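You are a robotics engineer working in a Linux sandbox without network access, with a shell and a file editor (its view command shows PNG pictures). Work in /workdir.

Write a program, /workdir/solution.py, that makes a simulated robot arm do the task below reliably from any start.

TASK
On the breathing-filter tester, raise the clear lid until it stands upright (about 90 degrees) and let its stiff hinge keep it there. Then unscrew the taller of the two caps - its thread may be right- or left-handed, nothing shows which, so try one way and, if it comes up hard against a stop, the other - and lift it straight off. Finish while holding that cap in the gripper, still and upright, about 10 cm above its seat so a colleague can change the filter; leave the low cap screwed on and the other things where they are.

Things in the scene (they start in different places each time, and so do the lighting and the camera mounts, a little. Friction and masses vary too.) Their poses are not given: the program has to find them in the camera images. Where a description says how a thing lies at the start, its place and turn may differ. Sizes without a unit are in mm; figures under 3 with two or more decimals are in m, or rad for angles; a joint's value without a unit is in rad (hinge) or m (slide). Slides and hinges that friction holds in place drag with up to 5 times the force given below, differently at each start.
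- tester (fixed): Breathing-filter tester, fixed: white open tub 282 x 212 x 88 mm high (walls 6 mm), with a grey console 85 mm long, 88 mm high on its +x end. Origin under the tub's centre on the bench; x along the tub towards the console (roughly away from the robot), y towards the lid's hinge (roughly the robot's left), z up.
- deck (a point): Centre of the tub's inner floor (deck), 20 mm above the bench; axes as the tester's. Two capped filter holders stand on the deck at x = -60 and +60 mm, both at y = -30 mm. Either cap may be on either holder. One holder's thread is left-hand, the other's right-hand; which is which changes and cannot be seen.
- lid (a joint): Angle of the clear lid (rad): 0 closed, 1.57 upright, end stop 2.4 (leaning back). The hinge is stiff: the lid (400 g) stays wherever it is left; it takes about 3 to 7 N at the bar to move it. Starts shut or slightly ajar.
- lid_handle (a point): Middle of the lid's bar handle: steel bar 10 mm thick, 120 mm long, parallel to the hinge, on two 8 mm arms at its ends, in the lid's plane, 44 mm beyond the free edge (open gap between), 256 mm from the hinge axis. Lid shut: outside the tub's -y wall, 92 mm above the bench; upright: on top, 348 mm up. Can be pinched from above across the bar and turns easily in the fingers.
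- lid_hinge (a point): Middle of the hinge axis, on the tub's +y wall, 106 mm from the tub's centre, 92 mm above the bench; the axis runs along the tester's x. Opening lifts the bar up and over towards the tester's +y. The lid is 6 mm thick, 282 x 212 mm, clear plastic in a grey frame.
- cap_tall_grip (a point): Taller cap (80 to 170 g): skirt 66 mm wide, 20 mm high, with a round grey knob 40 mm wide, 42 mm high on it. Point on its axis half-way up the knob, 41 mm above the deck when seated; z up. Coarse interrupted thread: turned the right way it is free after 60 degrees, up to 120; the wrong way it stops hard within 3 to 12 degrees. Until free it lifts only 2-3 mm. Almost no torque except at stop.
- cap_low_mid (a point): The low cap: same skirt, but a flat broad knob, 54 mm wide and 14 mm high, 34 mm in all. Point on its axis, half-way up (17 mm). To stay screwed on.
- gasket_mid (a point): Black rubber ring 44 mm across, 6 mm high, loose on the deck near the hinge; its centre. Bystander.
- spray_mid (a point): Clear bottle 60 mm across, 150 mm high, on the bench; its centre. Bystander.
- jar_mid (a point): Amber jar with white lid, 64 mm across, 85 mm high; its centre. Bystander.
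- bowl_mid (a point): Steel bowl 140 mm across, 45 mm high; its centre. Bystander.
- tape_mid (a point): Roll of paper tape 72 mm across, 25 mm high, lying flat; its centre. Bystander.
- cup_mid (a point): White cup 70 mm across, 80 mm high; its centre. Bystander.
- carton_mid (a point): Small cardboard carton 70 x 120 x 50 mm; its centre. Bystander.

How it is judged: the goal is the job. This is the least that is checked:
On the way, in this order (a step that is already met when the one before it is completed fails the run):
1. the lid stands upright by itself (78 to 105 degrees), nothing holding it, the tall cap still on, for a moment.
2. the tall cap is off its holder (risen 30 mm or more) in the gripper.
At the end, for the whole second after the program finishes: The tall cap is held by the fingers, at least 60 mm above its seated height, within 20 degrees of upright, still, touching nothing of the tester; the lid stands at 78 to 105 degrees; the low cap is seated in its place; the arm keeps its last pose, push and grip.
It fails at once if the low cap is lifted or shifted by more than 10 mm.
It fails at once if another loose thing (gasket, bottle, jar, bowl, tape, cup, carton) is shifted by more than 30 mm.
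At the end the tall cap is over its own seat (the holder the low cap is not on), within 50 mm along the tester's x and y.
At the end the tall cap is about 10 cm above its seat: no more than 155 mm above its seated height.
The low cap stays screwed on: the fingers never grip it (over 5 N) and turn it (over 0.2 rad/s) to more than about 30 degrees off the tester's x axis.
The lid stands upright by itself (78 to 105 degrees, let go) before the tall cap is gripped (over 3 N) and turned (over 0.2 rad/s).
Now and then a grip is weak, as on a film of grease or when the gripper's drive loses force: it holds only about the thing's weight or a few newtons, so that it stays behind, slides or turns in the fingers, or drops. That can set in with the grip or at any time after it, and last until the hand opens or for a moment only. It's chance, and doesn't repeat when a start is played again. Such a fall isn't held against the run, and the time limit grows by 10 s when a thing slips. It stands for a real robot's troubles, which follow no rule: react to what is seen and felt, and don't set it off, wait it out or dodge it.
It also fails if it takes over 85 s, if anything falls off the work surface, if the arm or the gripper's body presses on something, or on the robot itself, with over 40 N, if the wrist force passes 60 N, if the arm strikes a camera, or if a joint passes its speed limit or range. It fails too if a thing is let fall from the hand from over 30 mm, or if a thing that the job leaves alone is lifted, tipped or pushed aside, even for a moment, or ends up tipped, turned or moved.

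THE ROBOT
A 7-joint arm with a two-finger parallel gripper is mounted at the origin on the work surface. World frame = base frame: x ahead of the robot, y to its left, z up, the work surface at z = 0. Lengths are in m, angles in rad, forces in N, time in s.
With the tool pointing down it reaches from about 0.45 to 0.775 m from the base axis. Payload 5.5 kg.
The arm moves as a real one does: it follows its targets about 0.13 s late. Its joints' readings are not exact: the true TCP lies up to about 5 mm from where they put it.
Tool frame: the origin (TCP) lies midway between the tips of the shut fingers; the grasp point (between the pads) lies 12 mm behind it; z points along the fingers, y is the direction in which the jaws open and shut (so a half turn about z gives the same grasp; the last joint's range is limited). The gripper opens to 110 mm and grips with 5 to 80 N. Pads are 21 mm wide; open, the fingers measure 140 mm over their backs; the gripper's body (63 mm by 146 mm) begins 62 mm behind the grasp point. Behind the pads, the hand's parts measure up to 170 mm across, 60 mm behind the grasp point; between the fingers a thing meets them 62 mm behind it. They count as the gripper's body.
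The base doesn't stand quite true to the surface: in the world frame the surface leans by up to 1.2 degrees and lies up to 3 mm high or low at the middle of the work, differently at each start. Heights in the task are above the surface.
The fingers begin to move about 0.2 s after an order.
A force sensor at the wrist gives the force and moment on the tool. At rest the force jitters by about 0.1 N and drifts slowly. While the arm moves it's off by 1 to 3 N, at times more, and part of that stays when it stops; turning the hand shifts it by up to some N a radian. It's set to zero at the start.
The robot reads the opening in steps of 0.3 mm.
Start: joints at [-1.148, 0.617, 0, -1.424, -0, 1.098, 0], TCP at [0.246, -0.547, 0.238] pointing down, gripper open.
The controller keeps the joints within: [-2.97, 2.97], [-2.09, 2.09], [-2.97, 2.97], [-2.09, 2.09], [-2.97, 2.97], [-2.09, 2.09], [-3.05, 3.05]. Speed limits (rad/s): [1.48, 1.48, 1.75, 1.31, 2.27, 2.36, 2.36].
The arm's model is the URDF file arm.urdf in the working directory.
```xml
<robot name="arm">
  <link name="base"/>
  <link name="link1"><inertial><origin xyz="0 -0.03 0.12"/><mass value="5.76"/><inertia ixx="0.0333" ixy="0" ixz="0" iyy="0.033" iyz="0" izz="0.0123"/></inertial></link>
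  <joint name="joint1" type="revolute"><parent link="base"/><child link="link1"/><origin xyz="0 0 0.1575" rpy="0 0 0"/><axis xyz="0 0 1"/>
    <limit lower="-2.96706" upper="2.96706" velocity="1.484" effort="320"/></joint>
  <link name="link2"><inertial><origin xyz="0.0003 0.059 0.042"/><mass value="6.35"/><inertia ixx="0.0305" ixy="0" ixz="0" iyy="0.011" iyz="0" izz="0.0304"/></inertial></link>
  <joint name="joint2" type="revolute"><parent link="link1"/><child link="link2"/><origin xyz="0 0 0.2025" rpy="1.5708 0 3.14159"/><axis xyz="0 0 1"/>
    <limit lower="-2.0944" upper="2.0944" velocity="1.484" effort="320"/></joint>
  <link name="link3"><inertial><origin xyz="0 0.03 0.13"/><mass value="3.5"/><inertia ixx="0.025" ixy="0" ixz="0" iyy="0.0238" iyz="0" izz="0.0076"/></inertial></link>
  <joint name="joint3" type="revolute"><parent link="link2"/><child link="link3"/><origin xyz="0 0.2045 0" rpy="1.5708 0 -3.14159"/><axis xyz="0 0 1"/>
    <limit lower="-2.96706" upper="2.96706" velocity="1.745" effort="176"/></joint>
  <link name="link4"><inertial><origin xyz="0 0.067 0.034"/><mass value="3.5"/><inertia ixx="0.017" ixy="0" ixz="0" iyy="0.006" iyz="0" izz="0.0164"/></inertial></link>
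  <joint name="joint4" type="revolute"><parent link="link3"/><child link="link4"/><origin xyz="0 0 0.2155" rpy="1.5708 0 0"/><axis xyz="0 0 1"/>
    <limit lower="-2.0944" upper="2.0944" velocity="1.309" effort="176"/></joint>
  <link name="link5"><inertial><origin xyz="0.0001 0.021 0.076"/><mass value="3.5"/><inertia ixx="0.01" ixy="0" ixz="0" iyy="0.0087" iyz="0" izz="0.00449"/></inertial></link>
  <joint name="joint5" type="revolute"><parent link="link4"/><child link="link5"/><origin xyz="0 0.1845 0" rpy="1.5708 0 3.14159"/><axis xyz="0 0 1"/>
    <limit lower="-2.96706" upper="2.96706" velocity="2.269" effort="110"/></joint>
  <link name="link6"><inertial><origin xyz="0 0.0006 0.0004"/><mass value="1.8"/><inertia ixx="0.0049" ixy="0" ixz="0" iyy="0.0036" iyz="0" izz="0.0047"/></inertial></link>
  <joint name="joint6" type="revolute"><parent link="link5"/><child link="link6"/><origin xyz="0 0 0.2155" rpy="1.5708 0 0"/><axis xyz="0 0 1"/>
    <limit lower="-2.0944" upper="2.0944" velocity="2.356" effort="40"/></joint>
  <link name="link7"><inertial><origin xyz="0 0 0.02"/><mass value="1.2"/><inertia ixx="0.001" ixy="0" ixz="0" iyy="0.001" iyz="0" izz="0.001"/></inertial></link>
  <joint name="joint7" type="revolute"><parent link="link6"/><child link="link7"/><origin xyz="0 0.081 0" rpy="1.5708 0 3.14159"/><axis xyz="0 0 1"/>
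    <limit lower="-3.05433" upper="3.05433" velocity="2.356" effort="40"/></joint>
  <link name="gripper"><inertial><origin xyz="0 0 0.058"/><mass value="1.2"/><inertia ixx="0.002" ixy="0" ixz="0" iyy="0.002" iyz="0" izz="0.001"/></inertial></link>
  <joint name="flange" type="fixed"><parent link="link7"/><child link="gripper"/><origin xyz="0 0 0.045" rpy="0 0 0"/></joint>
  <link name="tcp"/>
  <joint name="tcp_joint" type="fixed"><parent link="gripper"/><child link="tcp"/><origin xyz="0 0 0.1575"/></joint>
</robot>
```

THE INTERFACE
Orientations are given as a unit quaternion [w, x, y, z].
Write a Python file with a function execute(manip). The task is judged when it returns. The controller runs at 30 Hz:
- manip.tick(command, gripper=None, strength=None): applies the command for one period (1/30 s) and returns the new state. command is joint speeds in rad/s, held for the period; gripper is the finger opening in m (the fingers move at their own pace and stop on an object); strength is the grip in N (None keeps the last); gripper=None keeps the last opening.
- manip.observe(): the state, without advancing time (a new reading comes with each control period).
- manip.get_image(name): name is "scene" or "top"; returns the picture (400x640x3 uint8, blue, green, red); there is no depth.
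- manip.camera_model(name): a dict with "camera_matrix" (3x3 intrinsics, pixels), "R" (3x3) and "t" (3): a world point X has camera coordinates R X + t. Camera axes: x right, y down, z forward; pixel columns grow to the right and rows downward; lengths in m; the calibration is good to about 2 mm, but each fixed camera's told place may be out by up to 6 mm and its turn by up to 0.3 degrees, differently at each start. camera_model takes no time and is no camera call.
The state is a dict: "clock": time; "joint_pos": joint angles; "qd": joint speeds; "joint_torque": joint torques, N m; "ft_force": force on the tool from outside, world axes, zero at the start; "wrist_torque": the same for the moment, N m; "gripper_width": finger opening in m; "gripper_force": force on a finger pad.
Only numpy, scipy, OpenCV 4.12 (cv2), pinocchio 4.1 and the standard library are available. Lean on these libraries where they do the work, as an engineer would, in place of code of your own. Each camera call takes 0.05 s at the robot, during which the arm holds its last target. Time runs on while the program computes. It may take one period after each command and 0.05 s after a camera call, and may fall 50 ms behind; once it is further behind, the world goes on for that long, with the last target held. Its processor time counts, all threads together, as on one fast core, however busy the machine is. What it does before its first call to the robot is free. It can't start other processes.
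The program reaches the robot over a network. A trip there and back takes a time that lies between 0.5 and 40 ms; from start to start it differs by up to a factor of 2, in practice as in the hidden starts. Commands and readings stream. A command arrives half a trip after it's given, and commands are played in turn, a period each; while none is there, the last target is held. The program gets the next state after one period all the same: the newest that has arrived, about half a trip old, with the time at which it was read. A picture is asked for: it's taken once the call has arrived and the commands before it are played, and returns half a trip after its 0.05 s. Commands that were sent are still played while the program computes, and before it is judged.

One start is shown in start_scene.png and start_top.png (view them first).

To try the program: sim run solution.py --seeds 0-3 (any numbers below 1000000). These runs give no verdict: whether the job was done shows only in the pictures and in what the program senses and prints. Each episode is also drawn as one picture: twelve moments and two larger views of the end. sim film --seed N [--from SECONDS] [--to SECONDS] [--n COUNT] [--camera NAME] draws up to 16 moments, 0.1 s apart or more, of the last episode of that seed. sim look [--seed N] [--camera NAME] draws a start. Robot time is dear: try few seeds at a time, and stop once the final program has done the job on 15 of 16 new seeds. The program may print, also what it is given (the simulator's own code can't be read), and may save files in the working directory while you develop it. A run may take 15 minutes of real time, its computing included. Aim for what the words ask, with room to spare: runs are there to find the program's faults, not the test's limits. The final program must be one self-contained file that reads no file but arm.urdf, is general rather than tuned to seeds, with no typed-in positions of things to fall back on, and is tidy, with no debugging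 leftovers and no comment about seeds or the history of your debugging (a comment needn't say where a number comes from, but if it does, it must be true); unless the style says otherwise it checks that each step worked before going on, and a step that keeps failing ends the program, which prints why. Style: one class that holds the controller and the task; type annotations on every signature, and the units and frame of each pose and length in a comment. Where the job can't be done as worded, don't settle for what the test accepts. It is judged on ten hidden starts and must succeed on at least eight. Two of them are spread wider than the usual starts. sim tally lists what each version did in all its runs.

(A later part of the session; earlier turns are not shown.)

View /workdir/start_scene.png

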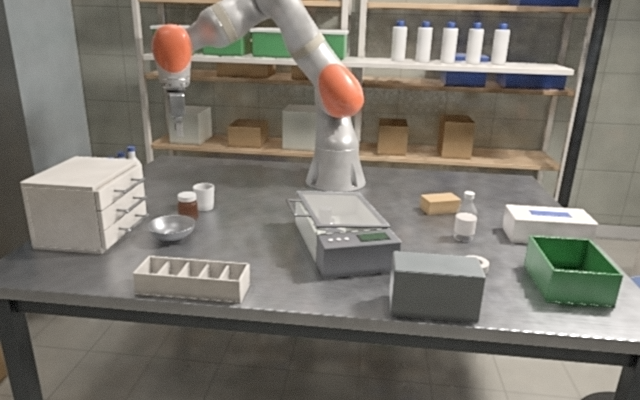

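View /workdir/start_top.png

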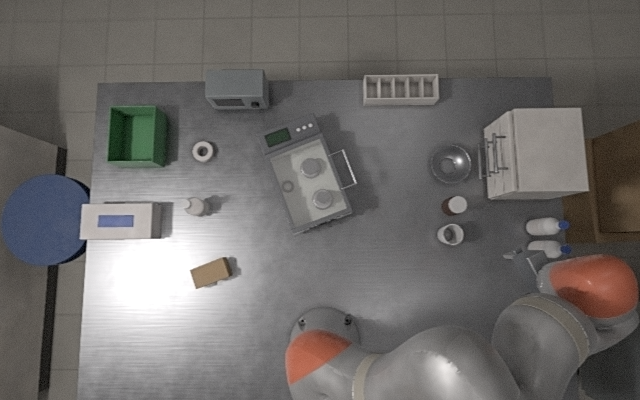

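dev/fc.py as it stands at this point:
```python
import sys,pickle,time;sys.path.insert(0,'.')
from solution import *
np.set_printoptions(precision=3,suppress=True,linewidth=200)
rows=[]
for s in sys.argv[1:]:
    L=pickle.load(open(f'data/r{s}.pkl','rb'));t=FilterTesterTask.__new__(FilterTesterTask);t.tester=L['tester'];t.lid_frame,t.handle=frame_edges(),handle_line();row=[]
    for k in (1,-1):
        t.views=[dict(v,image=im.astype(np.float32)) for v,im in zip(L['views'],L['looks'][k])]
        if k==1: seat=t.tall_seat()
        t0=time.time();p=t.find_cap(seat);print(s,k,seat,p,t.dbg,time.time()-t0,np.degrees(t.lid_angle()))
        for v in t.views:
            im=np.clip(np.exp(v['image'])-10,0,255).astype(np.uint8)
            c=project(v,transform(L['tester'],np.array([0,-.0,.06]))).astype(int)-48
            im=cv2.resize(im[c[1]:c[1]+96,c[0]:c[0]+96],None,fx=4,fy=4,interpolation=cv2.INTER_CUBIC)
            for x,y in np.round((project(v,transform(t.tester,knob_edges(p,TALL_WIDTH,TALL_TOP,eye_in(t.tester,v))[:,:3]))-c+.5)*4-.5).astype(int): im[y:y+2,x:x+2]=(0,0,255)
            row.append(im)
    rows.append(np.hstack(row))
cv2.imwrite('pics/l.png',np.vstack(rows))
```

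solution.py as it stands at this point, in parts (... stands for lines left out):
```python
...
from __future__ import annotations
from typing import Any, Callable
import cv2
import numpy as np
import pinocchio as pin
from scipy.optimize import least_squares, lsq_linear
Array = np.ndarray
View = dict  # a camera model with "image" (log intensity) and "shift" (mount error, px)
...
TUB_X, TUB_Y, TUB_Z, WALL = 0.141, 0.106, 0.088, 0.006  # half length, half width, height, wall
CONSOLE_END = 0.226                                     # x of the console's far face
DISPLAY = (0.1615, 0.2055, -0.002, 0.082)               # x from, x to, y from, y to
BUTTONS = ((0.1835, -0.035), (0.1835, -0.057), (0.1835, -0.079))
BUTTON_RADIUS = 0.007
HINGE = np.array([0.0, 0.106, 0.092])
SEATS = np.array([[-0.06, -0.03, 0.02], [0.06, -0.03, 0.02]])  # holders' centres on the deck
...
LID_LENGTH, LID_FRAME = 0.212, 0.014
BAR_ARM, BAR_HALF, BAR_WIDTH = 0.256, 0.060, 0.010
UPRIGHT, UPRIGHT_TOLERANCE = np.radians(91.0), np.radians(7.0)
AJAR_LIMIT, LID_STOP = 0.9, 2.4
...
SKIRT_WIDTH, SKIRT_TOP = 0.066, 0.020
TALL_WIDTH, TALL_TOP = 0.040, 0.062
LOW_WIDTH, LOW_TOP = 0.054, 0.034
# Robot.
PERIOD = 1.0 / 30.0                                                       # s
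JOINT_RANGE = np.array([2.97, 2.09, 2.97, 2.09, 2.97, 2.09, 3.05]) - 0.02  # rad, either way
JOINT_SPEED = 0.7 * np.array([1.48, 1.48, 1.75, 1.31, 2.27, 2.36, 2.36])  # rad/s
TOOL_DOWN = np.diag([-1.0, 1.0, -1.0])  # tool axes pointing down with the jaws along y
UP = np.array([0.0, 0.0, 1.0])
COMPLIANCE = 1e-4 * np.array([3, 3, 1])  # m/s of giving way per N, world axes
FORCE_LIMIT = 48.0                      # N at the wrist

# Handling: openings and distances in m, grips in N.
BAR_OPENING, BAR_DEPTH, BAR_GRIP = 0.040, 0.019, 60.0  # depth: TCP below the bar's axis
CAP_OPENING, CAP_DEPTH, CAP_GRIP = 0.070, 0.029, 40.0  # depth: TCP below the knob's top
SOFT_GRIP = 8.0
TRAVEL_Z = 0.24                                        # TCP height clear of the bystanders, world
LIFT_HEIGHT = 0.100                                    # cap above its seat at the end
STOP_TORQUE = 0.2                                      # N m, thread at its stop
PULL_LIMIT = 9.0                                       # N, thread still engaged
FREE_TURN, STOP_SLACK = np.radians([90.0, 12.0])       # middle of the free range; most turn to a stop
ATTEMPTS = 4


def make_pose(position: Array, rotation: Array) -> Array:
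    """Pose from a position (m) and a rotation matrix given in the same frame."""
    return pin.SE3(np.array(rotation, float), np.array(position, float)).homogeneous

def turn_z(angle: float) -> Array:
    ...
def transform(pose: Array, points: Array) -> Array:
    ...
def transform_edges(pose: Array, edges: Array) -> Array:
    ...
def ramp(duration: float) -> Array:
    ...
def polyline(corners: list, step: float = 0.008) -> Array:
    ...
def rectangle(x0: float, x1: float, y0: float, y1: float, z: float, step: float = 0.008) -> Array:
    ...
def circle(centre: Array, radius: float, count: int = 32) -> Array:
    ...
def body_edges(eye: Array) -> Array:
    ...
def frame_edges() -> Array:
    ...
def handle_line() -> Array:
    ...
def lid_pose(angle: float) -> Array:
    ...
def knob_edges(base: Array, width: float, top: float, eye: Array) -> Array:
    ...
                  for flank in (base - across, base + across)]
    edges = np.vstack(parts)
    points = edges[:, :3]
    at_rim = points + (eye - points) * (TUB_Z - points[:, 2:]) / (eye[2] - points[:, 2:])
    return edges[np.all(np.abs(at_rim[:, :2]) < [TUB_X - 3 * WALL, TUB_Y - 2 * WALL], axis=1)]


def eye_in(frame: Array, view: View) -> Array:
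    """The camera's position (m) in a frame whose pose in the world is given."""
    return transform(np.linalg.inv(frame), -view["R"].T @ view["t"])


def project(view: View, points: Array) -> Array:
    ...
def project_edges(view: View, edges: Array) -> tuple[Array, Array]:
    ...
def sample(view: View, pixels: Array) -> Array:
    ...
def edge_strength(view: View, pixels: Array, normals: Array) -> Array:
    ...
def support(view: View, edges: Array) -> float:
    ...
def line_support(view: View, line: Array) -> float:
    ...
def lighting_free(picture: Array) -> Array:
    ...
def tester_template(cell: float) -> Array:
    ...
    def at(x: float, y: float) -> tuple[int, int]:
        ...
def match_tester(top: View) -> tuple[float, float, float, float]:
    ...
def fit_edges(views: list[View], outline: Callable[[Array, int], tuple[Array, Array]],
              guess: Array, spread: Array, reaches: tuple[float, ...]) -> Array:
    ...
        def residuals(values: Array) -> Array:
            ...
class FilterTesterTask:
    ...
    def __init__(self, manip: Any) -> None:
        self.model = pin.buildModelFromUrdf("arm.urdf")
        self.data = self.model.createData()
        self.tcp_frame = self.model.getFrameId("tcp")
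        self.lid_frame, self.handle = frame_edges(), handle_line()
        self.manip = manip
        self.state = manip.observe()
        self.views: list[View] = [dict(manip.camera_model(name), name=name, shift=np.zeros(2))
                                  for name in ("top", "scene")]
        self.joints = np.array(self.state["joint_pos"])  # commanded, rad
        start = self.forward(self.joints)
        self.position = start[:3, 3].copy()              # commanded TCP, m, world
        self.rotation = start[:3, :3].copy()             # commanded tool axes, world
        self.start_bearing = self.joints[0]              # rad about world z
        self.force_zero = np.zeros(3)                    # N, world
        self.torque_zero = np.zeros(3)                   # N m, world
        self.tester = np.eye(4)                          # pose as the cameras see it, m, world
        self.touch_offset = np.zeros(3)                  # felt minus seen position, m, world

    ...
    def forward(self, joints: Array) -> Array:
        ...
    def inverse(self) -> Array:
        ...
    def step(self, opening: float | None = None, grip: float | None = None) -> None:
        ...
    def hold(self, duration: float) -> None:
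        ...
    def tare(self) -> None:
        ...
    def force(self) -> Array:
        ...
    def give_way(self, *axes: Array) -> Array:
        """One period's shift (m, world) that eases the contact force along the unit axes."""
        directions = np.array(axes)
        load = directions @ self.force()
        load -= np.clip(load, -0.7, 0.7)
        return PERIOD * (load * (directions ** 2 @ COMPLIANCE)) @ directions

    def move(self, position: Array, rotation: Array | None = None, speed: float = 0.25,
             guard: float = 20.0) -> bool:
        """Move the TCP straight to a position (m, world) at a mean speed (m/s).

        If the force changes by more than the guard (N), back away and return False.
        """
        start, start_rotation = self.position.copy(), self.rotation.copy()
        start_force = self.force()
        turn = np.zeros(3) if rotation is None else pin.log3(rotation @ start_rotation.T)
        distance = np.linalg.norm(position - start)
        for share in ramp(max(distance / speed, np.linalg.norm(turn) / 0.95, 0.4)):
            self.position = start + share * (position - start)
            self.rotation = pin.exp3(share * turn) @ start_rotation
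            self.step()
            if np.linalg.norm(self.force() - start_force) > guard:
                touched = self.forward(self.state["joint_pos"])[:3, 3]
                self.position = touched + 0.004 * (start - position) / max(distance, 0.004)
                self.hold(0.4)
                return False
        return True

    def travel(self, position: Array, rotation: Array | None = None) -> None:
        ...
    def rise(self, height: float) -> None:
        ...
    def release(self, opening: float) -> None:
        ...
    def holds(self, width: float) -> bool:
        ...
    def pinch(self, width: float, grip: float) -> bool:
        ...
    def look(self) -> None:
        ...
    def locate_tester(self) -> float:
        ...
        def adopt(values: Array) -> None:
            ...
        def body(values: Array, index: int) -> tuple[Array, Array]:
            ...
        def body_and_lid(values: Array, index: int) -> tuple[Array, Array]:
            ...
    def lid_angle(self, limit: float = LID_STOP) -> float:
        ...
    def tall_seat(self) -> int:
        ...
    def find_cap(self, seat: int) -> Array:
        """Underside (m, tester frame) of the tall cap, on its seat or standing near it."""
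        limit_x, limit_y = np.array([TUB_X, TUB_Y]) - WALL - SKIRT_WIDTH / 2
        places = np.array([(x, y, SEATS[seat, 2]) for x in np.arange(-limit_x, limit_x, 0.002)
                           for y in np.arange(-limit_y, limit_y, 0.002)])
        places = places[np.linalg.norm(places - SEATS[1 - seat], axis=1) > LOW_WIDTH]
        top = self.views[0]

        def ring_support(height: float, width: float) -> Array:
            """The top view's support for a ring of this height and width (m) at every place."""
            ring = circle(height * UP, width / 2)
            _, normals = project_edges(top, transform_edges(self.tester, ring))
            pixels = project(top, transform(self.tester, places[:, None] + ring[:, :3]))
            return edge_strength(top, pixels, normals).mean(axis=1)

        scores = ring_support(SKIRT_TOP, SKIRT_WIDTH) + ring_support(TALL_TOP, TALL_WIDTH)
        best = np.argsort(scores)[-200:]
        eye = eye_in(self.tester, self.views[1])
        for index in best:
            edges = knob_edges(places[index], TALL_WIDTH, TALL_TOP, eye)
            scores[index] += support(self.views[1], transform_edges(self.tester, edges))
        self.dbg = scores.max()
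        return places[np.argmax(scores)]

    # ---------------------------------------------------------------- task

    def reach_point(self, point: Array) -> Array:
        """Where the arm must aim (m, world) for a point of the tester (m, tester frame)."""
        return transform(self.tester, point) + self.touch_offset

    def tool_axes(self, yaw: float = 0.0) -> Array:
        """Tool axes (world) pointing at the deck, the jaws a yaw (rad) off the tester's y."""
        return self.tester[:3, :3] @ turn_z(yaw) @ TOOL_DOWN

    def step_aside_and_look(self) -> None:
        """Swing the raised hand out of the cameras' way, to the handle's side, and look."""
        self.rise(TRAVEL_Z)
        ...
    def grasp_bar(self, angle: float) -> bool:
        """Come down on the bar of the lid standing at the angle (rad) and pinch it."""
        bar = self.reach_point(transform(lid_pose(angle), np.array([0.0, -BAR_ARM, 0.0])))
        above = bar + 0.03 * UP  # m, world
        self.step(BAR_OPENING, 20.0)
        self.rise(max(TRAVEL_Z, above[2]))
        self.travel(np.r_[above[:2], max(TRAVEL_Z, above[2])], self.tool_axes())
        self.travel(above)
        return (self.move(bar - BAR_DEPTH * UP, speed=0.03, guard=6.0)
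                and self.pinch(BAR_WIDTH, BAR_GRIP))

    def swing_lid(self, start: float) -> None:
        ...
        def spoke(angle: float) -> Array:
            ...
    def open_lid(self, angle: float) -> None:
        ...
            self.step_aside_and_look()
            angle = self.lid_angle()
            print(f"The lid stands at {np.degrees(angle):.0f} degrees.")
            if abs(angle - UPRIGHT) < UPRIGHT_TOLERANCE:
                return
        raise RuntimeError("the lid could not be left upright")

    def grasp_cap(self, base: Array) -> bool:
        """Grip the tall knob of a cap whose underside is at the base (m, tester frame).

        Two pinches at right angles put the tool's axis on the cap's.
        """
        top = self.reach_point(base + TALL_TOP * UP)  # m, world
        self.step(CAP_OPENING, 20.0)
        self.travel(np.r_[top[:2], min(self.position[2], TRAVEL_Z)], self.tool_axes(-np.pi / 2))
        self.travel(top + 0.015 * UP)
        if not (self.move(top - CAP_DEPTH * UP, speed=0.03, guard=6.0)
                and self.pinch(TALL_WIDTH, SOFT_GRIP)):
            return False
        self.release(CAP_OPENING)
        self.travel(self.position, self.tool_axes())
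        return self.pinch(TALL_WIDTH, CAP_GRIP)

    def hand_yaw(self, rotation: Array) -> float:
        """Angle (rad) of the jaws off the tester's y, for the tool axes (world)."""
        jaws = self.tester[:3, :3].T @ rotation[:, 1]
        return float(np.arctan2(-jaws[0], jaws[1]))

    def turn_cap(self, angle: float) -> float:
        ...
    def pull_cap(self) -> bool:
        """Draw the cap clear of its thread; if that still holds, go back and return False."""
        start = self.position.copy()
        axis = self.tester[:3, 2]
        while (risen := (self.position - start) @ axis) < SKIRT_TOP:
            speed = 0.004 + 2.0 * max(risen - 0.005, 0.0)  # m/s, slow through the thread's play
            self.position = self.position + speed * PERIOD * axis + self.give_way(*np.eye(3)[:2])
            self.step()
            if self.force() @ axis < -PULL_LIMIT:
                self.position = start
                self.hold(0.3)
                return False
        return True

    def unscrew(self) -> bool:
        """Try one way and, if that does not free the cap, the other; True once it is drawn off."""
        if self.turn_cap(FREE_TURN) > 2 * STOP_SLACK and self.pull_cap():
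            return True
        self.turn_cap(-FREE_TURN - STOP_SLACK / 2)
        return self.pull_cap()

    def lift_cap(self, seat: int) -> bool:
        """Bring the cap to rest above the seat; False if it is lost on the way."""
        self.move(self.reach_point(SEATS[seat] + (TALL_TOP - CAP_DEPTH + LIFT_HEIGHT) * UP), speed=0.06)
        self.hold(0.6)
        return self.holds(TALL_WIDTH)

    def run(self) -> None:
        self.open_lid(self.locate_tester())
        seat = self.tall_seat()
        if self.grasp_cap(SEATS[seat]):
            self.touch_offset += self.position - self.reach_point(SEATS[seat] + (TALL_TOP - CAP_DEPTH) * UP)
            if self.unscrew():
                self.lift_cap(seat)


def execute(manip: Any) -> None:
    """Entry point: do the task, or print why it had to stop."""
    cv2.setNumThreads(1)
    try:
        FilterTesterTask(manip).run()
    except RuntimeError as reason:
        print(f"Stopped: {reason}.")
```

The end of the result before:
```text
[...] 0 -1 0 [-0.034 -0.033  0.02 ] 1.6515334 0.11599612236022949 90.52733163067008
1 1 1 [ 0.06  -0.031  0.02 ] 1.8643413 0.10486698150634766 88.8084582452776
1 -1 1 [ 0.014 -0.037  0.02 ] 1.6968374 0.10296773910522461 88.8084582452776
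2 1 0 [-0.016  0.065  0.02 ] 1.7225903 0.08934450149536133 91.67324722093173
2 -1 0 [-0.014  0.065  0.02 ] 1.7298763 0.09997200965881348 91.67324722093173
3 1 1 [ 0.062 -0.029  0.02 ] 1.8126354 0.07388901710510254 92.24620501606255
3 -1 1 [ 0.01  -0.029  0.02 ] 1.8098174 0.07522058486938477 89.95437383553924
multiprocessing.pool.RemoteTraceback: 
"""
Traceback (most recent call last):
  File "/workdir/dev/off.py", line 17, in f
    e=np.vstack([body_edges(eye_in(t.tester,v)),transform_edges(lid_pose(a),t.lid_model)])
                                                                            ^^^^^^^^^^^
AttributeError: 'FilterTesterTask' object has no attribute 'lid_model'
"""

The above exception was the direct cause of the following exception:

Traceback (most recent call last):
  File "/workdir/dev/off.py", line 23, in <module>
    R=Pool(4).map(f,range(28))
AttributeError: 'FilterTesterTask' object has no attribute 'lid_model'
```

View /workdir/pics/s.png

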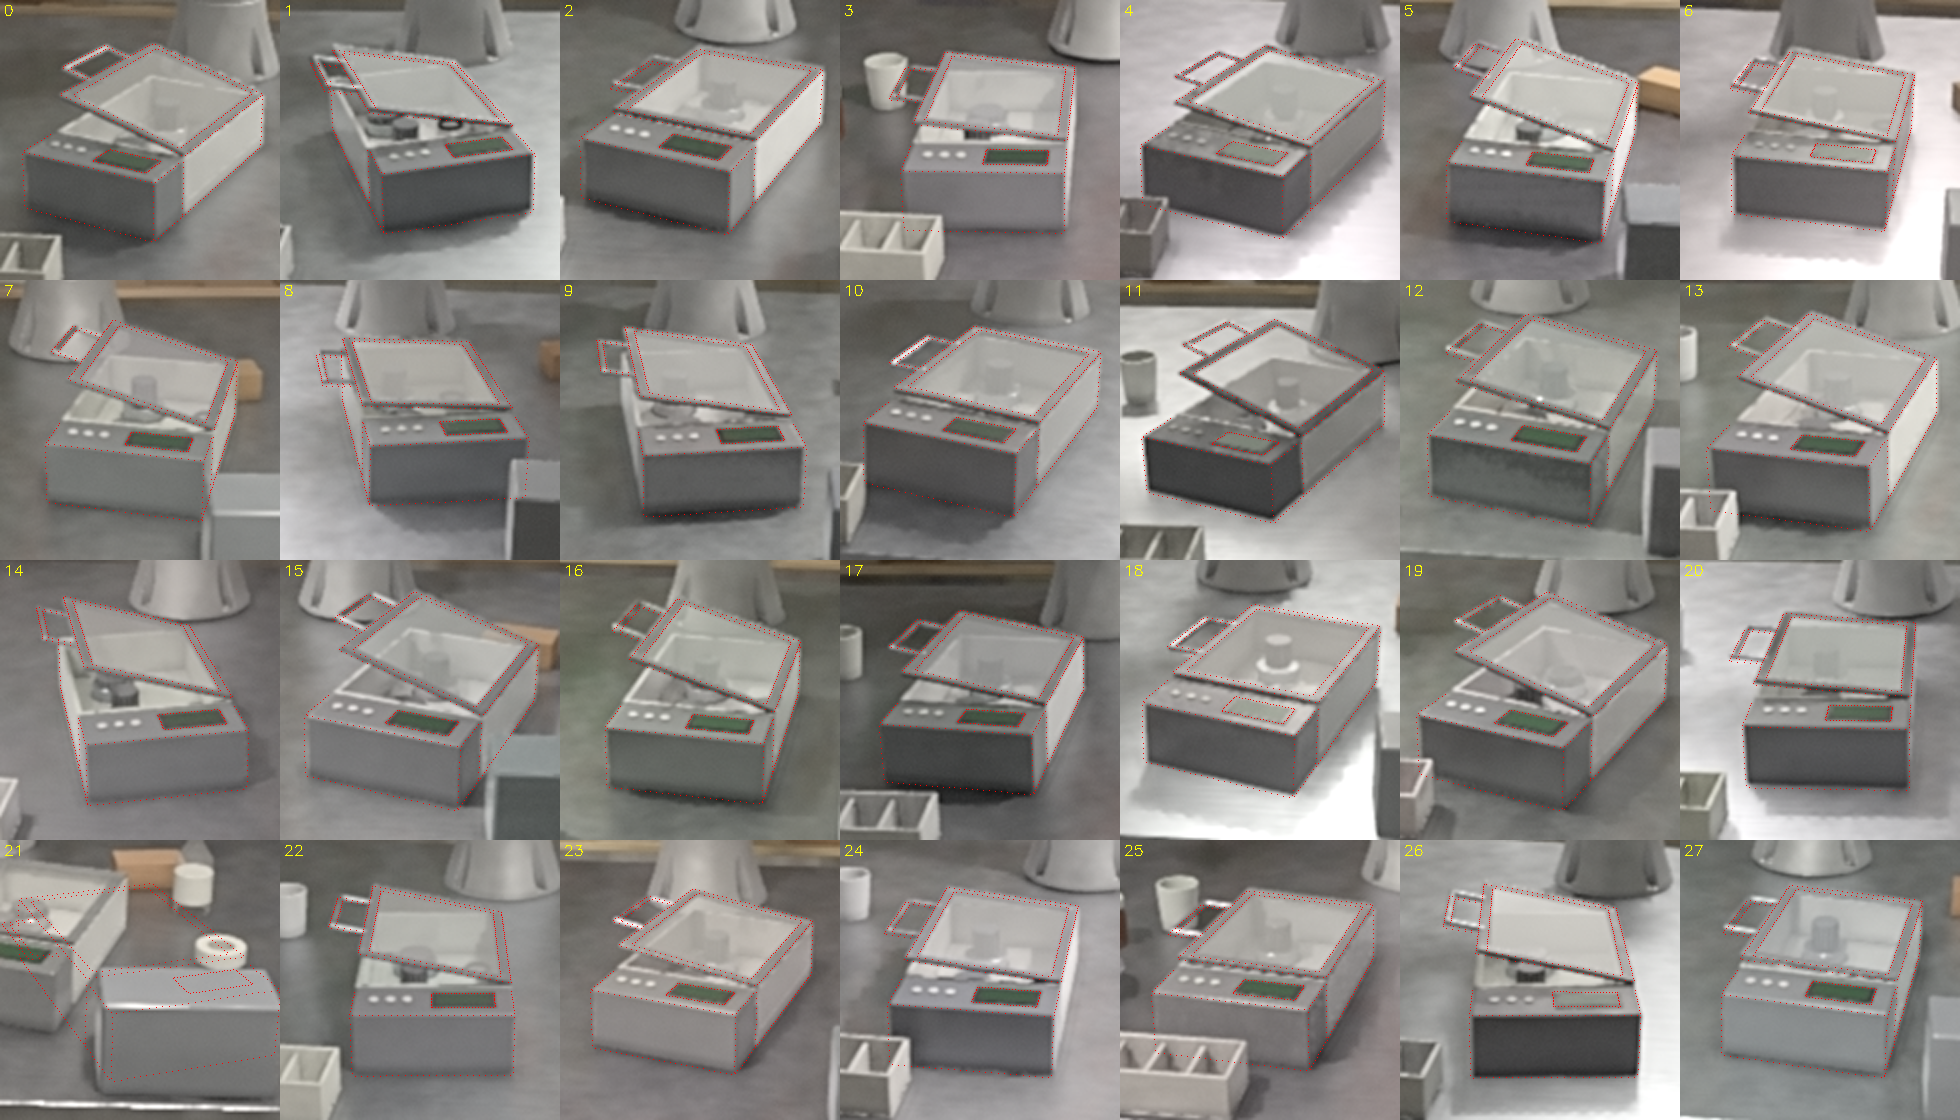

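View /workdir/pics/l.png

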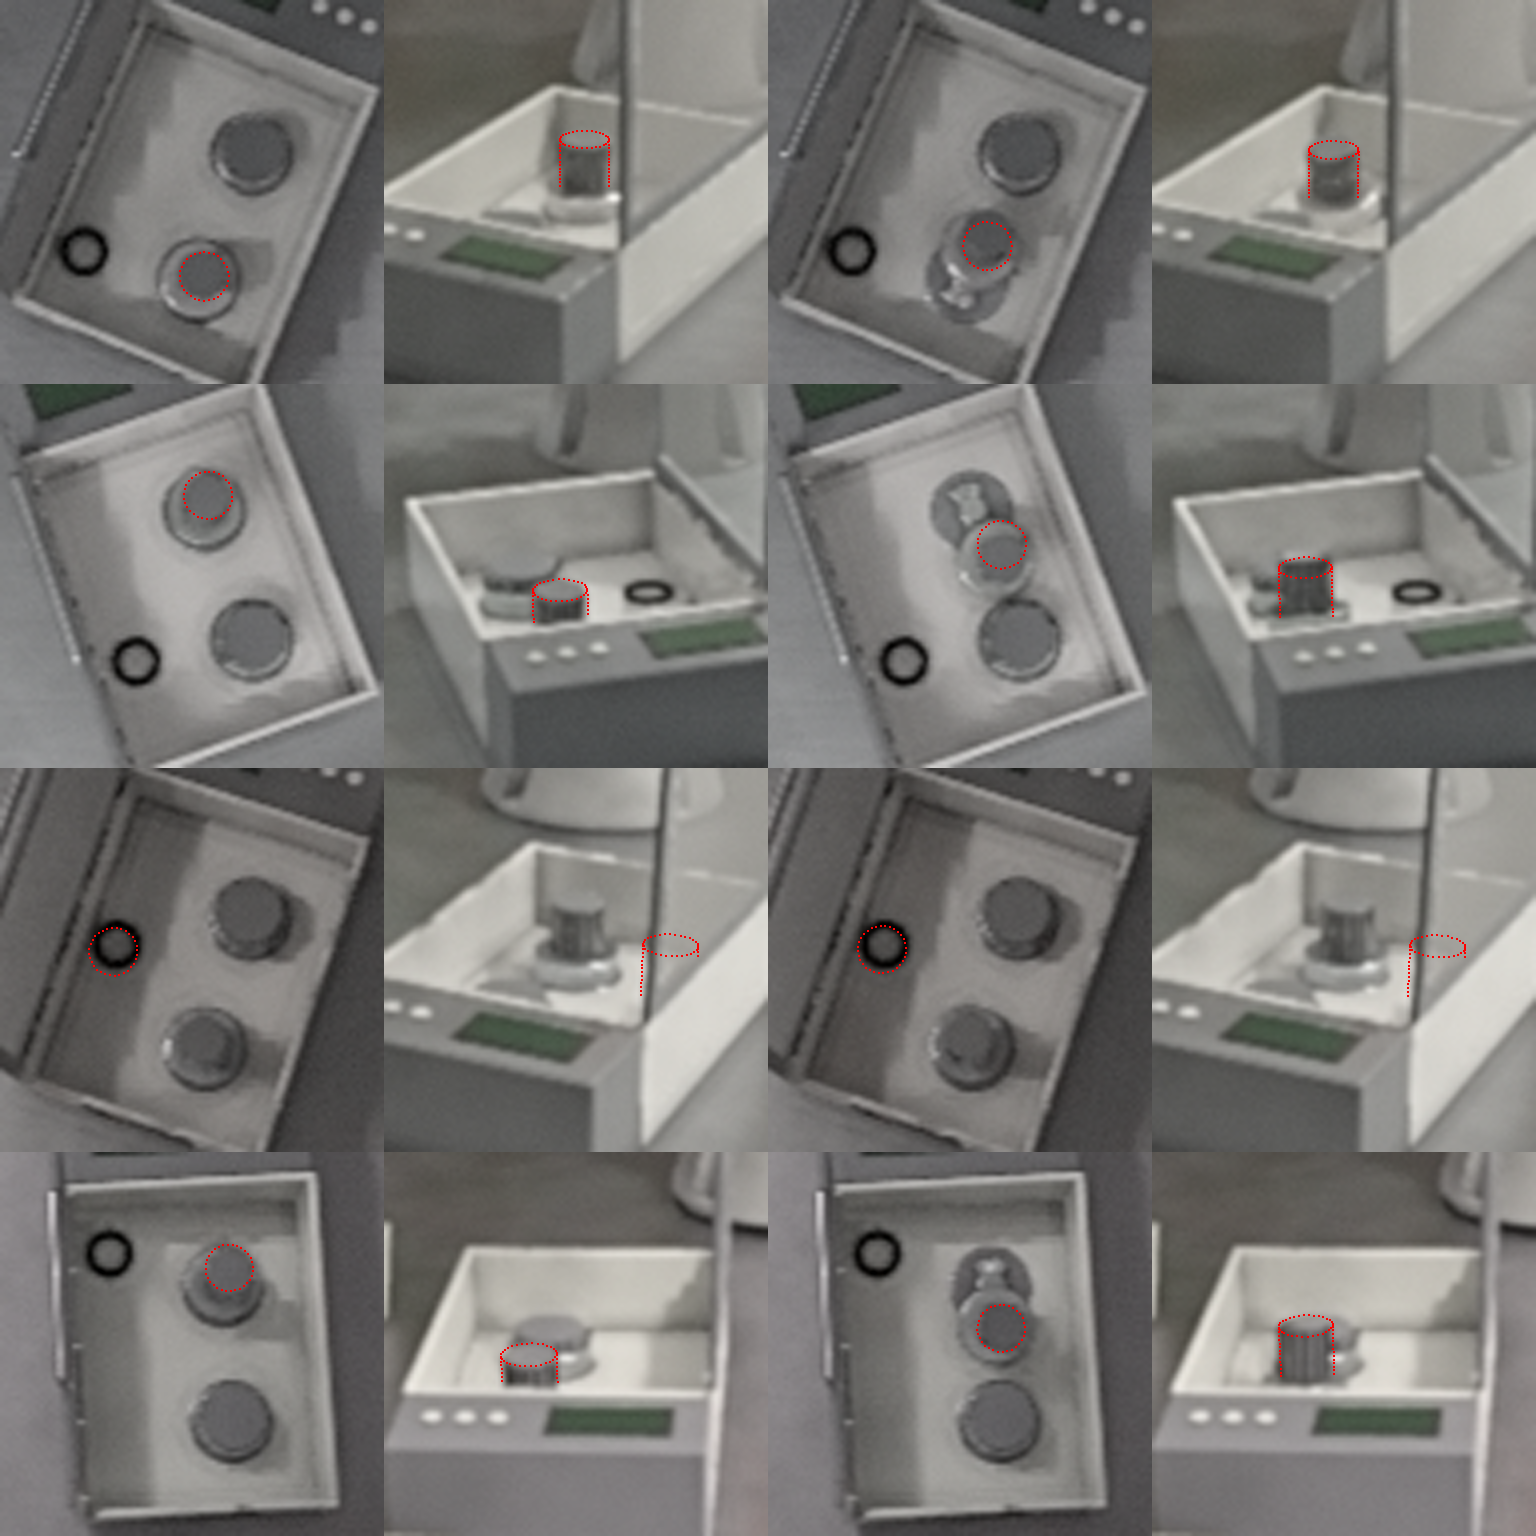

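```bash
cd /workdir; cat > dev/p3.py <<'E'
s=open('solution.py').read()
def rep(a,b,n=1):
    global s
    assert s.count(a)==n,a
    s=s.replace(a,b)
def between(a,b,c):
    global s
    i=s.index(a);j=s.index(b,i);s=s[:i]+c+s[j:]
rep('''        best = np.argsort(scores)[-200:]
''','''        face = np.vstack([circle(TALL_TOP * UP, radius, 12)[:, :3] for radius in (0.008, 0.015)])
        low_face = SEATS[1 - seat] + face + (LOW_TOP - TALL_TOP) * UP
        knob_grey = sample(top, project(top, transform(self.tester, low_face))).mean(axis=0)
        greys = sample(top, project(top, transform(self.tester, places[:, None] + face)))
        scores -= 2.0 * np.abs(greys - knob_grey).mean(axis=(1, 2))  # both knobs are the same grey
        best = np.argsort(scores)[-200:]
''')
rep('''        self.dbg = scores.max()
        return places[np.argmax(scores)]
''','''        return places[np.argmax(scores)]

    def cap_is_still(self) -> bool:
        """Whether the held cap's skirt stays put in the scene view for half a second."""
        scene = self.views[1]
        underside = self.position - self.touch_offset - (TALL_TOP - CAP_DEPTH) * UP  # m, world
        column, row = project(scene, underside).round().astype(int)
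        patch = np.s_[row - 10:row + 12, column - 13:column + 14]  # px
        self.look()
        before = scene["image"][patch]
        self.hold(0.2)
        self.look()
        change = cv2.GaussianBlur((scene["image"][patch] - before).mean(axis=2), (0, 0), 1.0)
        return bool(np.abs(change - np.median(change)).max() < STILL_CHANGE)
''')
rep("speed: float = 0.25","speed: float = 0.2")
rep("0.070, 0.029, 40.0","0.070, 0.029, 28.0")
rep("ATTEMPTS = 4","STILL_CHANGE = 0.08                                    # log intensity, above the cameras' noise\nATTEMPTS = 4")
rep("""        self.travel(above)
        return (self.move(bar - BAR_DEPTH * UP, speed=0.03, guard=6.0)
                and self.pinch(BAR_WIDTH, BAR_GRIP))""","""        self.travel(above)
        return self.creep(bar - BAR_DEPTH * UP) and self.pinch(BAR_WIDTH, BAR_GRIP)""")
rep("    def rise(",'''    def creep(self, position: Array) -> bool:
        """Move the TCP slowly to a position (m, world); False if it touches something first."""
        self.hold(0.2)
        return self.move(position, speed=0.022, guard=7.0)

    def rise(''')
between("    def grasp_cap","    def hand_yaw",'''    def cap_grip_point(self, base: Array) -> Array:
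        """TCP position (m, world) on a tall cap with its underside at base (m, tester frame)."""
        return self.reach_point(base + (TALL_TOP - CAP_DEPTH) * UP)

    def grasp_cap(self, base: Array, yaw: float, grip: float) -> bool:
        """Come down on the cap at base (m, tester frame), jaws at the yaw (rad), and grip (N)."""
        goal = self.cap_grip_point(base)  # m, world
        self.step(CAP_OPENING, 20.0)
        self.travel(np.r_[goal[:2], TRAVEL_Z], self.tool_axes(yaw))
        self.travel(goal + (CAP_DEPTH + 0.02) * UP)
        return self.creep(goal) and self.pinch(TALL_WIDTH, grip)

    def grasp_seated_cap(self) -> int:
        """Grip the tall cap on its axis and return its seat.

        Two pinches at right angles centre the hand; the knob's width confirms the choice of cap.
        """
        seat = self.tall_seat()
        for _ in range(ATTEMPTS):
            if self.grasp_cap(SEATS[seat], -np.pi / 2, SOFT_GRIP):
                self.release(CAP_OPENING)
                self.travel(self.position, self.tool_axes())
                if self.pinch(TALL_WIDTH, CAP_GRIP):
                    self.touch_offset += self.position - self.cap_grip_point(SEATS[seat])
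                    return seat
            print("The fingers did not find the tall knob on this seat.")
            self.release(CAP_OPENING)
            self.rise(TRAVEL_Z)
            seat = 1 - seat
        raise RuntimeError("the tall cap could not be gripped on either seat")

    def regrasp_cap(self, seat: int) -> bool:
        """Set the cap down if it is still in the fingers, look where it stands and grip it anew."""
        down = self.cap_grip_point(SEATS[seat])  # m, world
        if self.holds(TALL_WIDTH) and self.position[2] > down[2] + SKIRT_TOP:
            if self.move(down + 0.045 * UP, speed=0.08, guard=10.0):
                self.creep(down + 0.003 * UP)
        self.release(CAP_OPENING)
        self.step_aside_and_look()
        base = self.find_cap(seat)
        if np.linalg.norm(base - SEATS[seat]) < 0.005:
            return self.grasp_cap(SEATS[seat], 0.0, CAP_GRIP)
        return self.grasp_cap(base, roomiest_yaw(base, SEATS[1 - seat]), CAP_GRIP)

''')
rep('''                self.position = start
                self.hold(0.3)
''','''                self.position = self.forward(self.state["joint_pos"])[:3, 3] - 0.001 * axis
                self.hold(0.3)
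''')
rep("speed = 0.004 + 2.0 * max(risen - 0.005, 0.0)  # m/s, slow through the thread's play","speed = 0.004 if risen < 0.005 else 0.012  # m/s, slowest through the thread's play")
between("    def lift_cap","def execute",'''    def lift_cap(self, seat: int) -> bool:
        """Bring the cap to rest above the seat; False if it is lost, sliding or weakly held."""
        if not self.move(self.cap_grip_point(SEATS[seat] + LIFT_HEIGHT * UP), speed=0.06):
            return False
        self.hold(0.4)
        return (self.cap_is_still() and self.holds(TALL_WIDTH)
                and self.state["gripper_force"] > CAP_GRIP / 2)

    def remove_cap(self) -> None:
        """Unscrew the tall cap and hold it above its seat, gripping it anew after a slip."""
        seat = self.grasp_seated_cap()
        if self.unscrew() and self.lift_cap(seat):
            return
        for _ in range(ATTEMPTS - 1):
            print("The cap is not safely off and in the fingers; gripping it anew.")
            free = self.regrasp_cap(seat) and (self.pull_cap() or self.unscrew())
            if free and self.lift_cap(seat):
                return
        raise RuntimeError("the tall cap could not be taken off and held")

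    def run(self) -> None:
        """The whole job."""
        self.open_lid(self.locate_tester())
        self.remove_cap()
        print("The tall cap is held above its seat.")


''')
rep("def eye_in",'''def roomiest_yaw(base: Array, low_seat: Array) -> float:
    """Jaw yaw (rad off the tester's y) that leaves the open hand most room round a loose cap.

    The cap's underside and the low cap's seat are in m, tester frame.
    """
    def room(yaw: float) -> float:
        """Least gap (m) to the tub's walls, the low knob and the upright lid."""
        jaws = turn_z(yaw)[:2, 1]
        backs = base[:2] + np.outer([-1.0, 1.0], (CAP_OPENING / 2 + FINGER) * jaws)
        return min(np.min([TUB_X - WALL, TUB_Y - WALL] - np.abs(backs)),
                   np.min(np.linalg.norm(backs - low_seat[:2], axis=1)) - LOW_WIDTH / 2,
                   TUB_Y - WALL - base[1] - HAND_HALF * abs(jaws[1]))

    return float(max(np.radians(np.arange(-90, 90, 10)), key=room))


def eye_in''')
rep("FORCE_LIMIT = 48.0 ","FINGER, HAND_HALF = 0.015, 0.085        # m along the jaws: one finger, half the hand\nFORCE_LIMIT = 48.0 ")
open('solution.py','w').write(s)
E
python3 dev/p3.py; sed -i 's/t.lid_model/np.vstack([t.lid_frame,t.handle[::2]])/' dev/off.py; sed -i 's/t.dbg,//' dev/fc.py; python3 dev/off.py; python3 dev/fc.py 0 1 2 3
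```

View /workdir/pics/s.png

```text
0 1 0 [-0.062 -0.031  0.02 ] 0.09748315811157227 90.52733163067008
0 -1 0 [-0.034 -0.033  0.02 ] 0.09073686599731445 90.52733163067008
1 1 1 [ 0.06  -0.031  0.02 ] 0.09404706954956055 88.8084582452776
1 -1 1 [ 0.01  -0.037  0.02 ] 0.09023594856262207 88.8084582452776
2 1 0 [-0.062 -0.027  0.02 ] 0.08600735664367676 91.67324722093173
2 -1 0 [-0.058 -0.027  0.02 ] 0.08408808708190918 91.67324722093173
3 1 1 [ 0.062 -0.029  0.02 ] 0.08292174339294434 92.24620501606255
3 -1 1 [ 0.01  -0.029  0.02 ] 0.08546018600463867 89.95437383553924
multiprocessing.pool.RemoteTraceback: 
"""
Traceback (most recent call last):
  File "/workdir/dev/off.py", line 14, in f
    t=FilterTesterTask(M(d,k));a=t.locate_tester();A.append(a);P.append(t.tester[:3,3]*1e3)
                                 ~~~~~~~~~~~~~~~^^
  File "/workdir/solution.py", line 459, in locate_tester
    raise RuntimeError("the tester was not found in the top view")
RuntimeError: the tester was not found in the top view
"""

The above exception was the direct cause of the following exception:

Traceback (most recent call last):
  File "/workdir/dev/off.py", line 23, in <module>
    R=Pool(4).map(f,range(28))
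RuntimeError: the tester was not found in the top view
```

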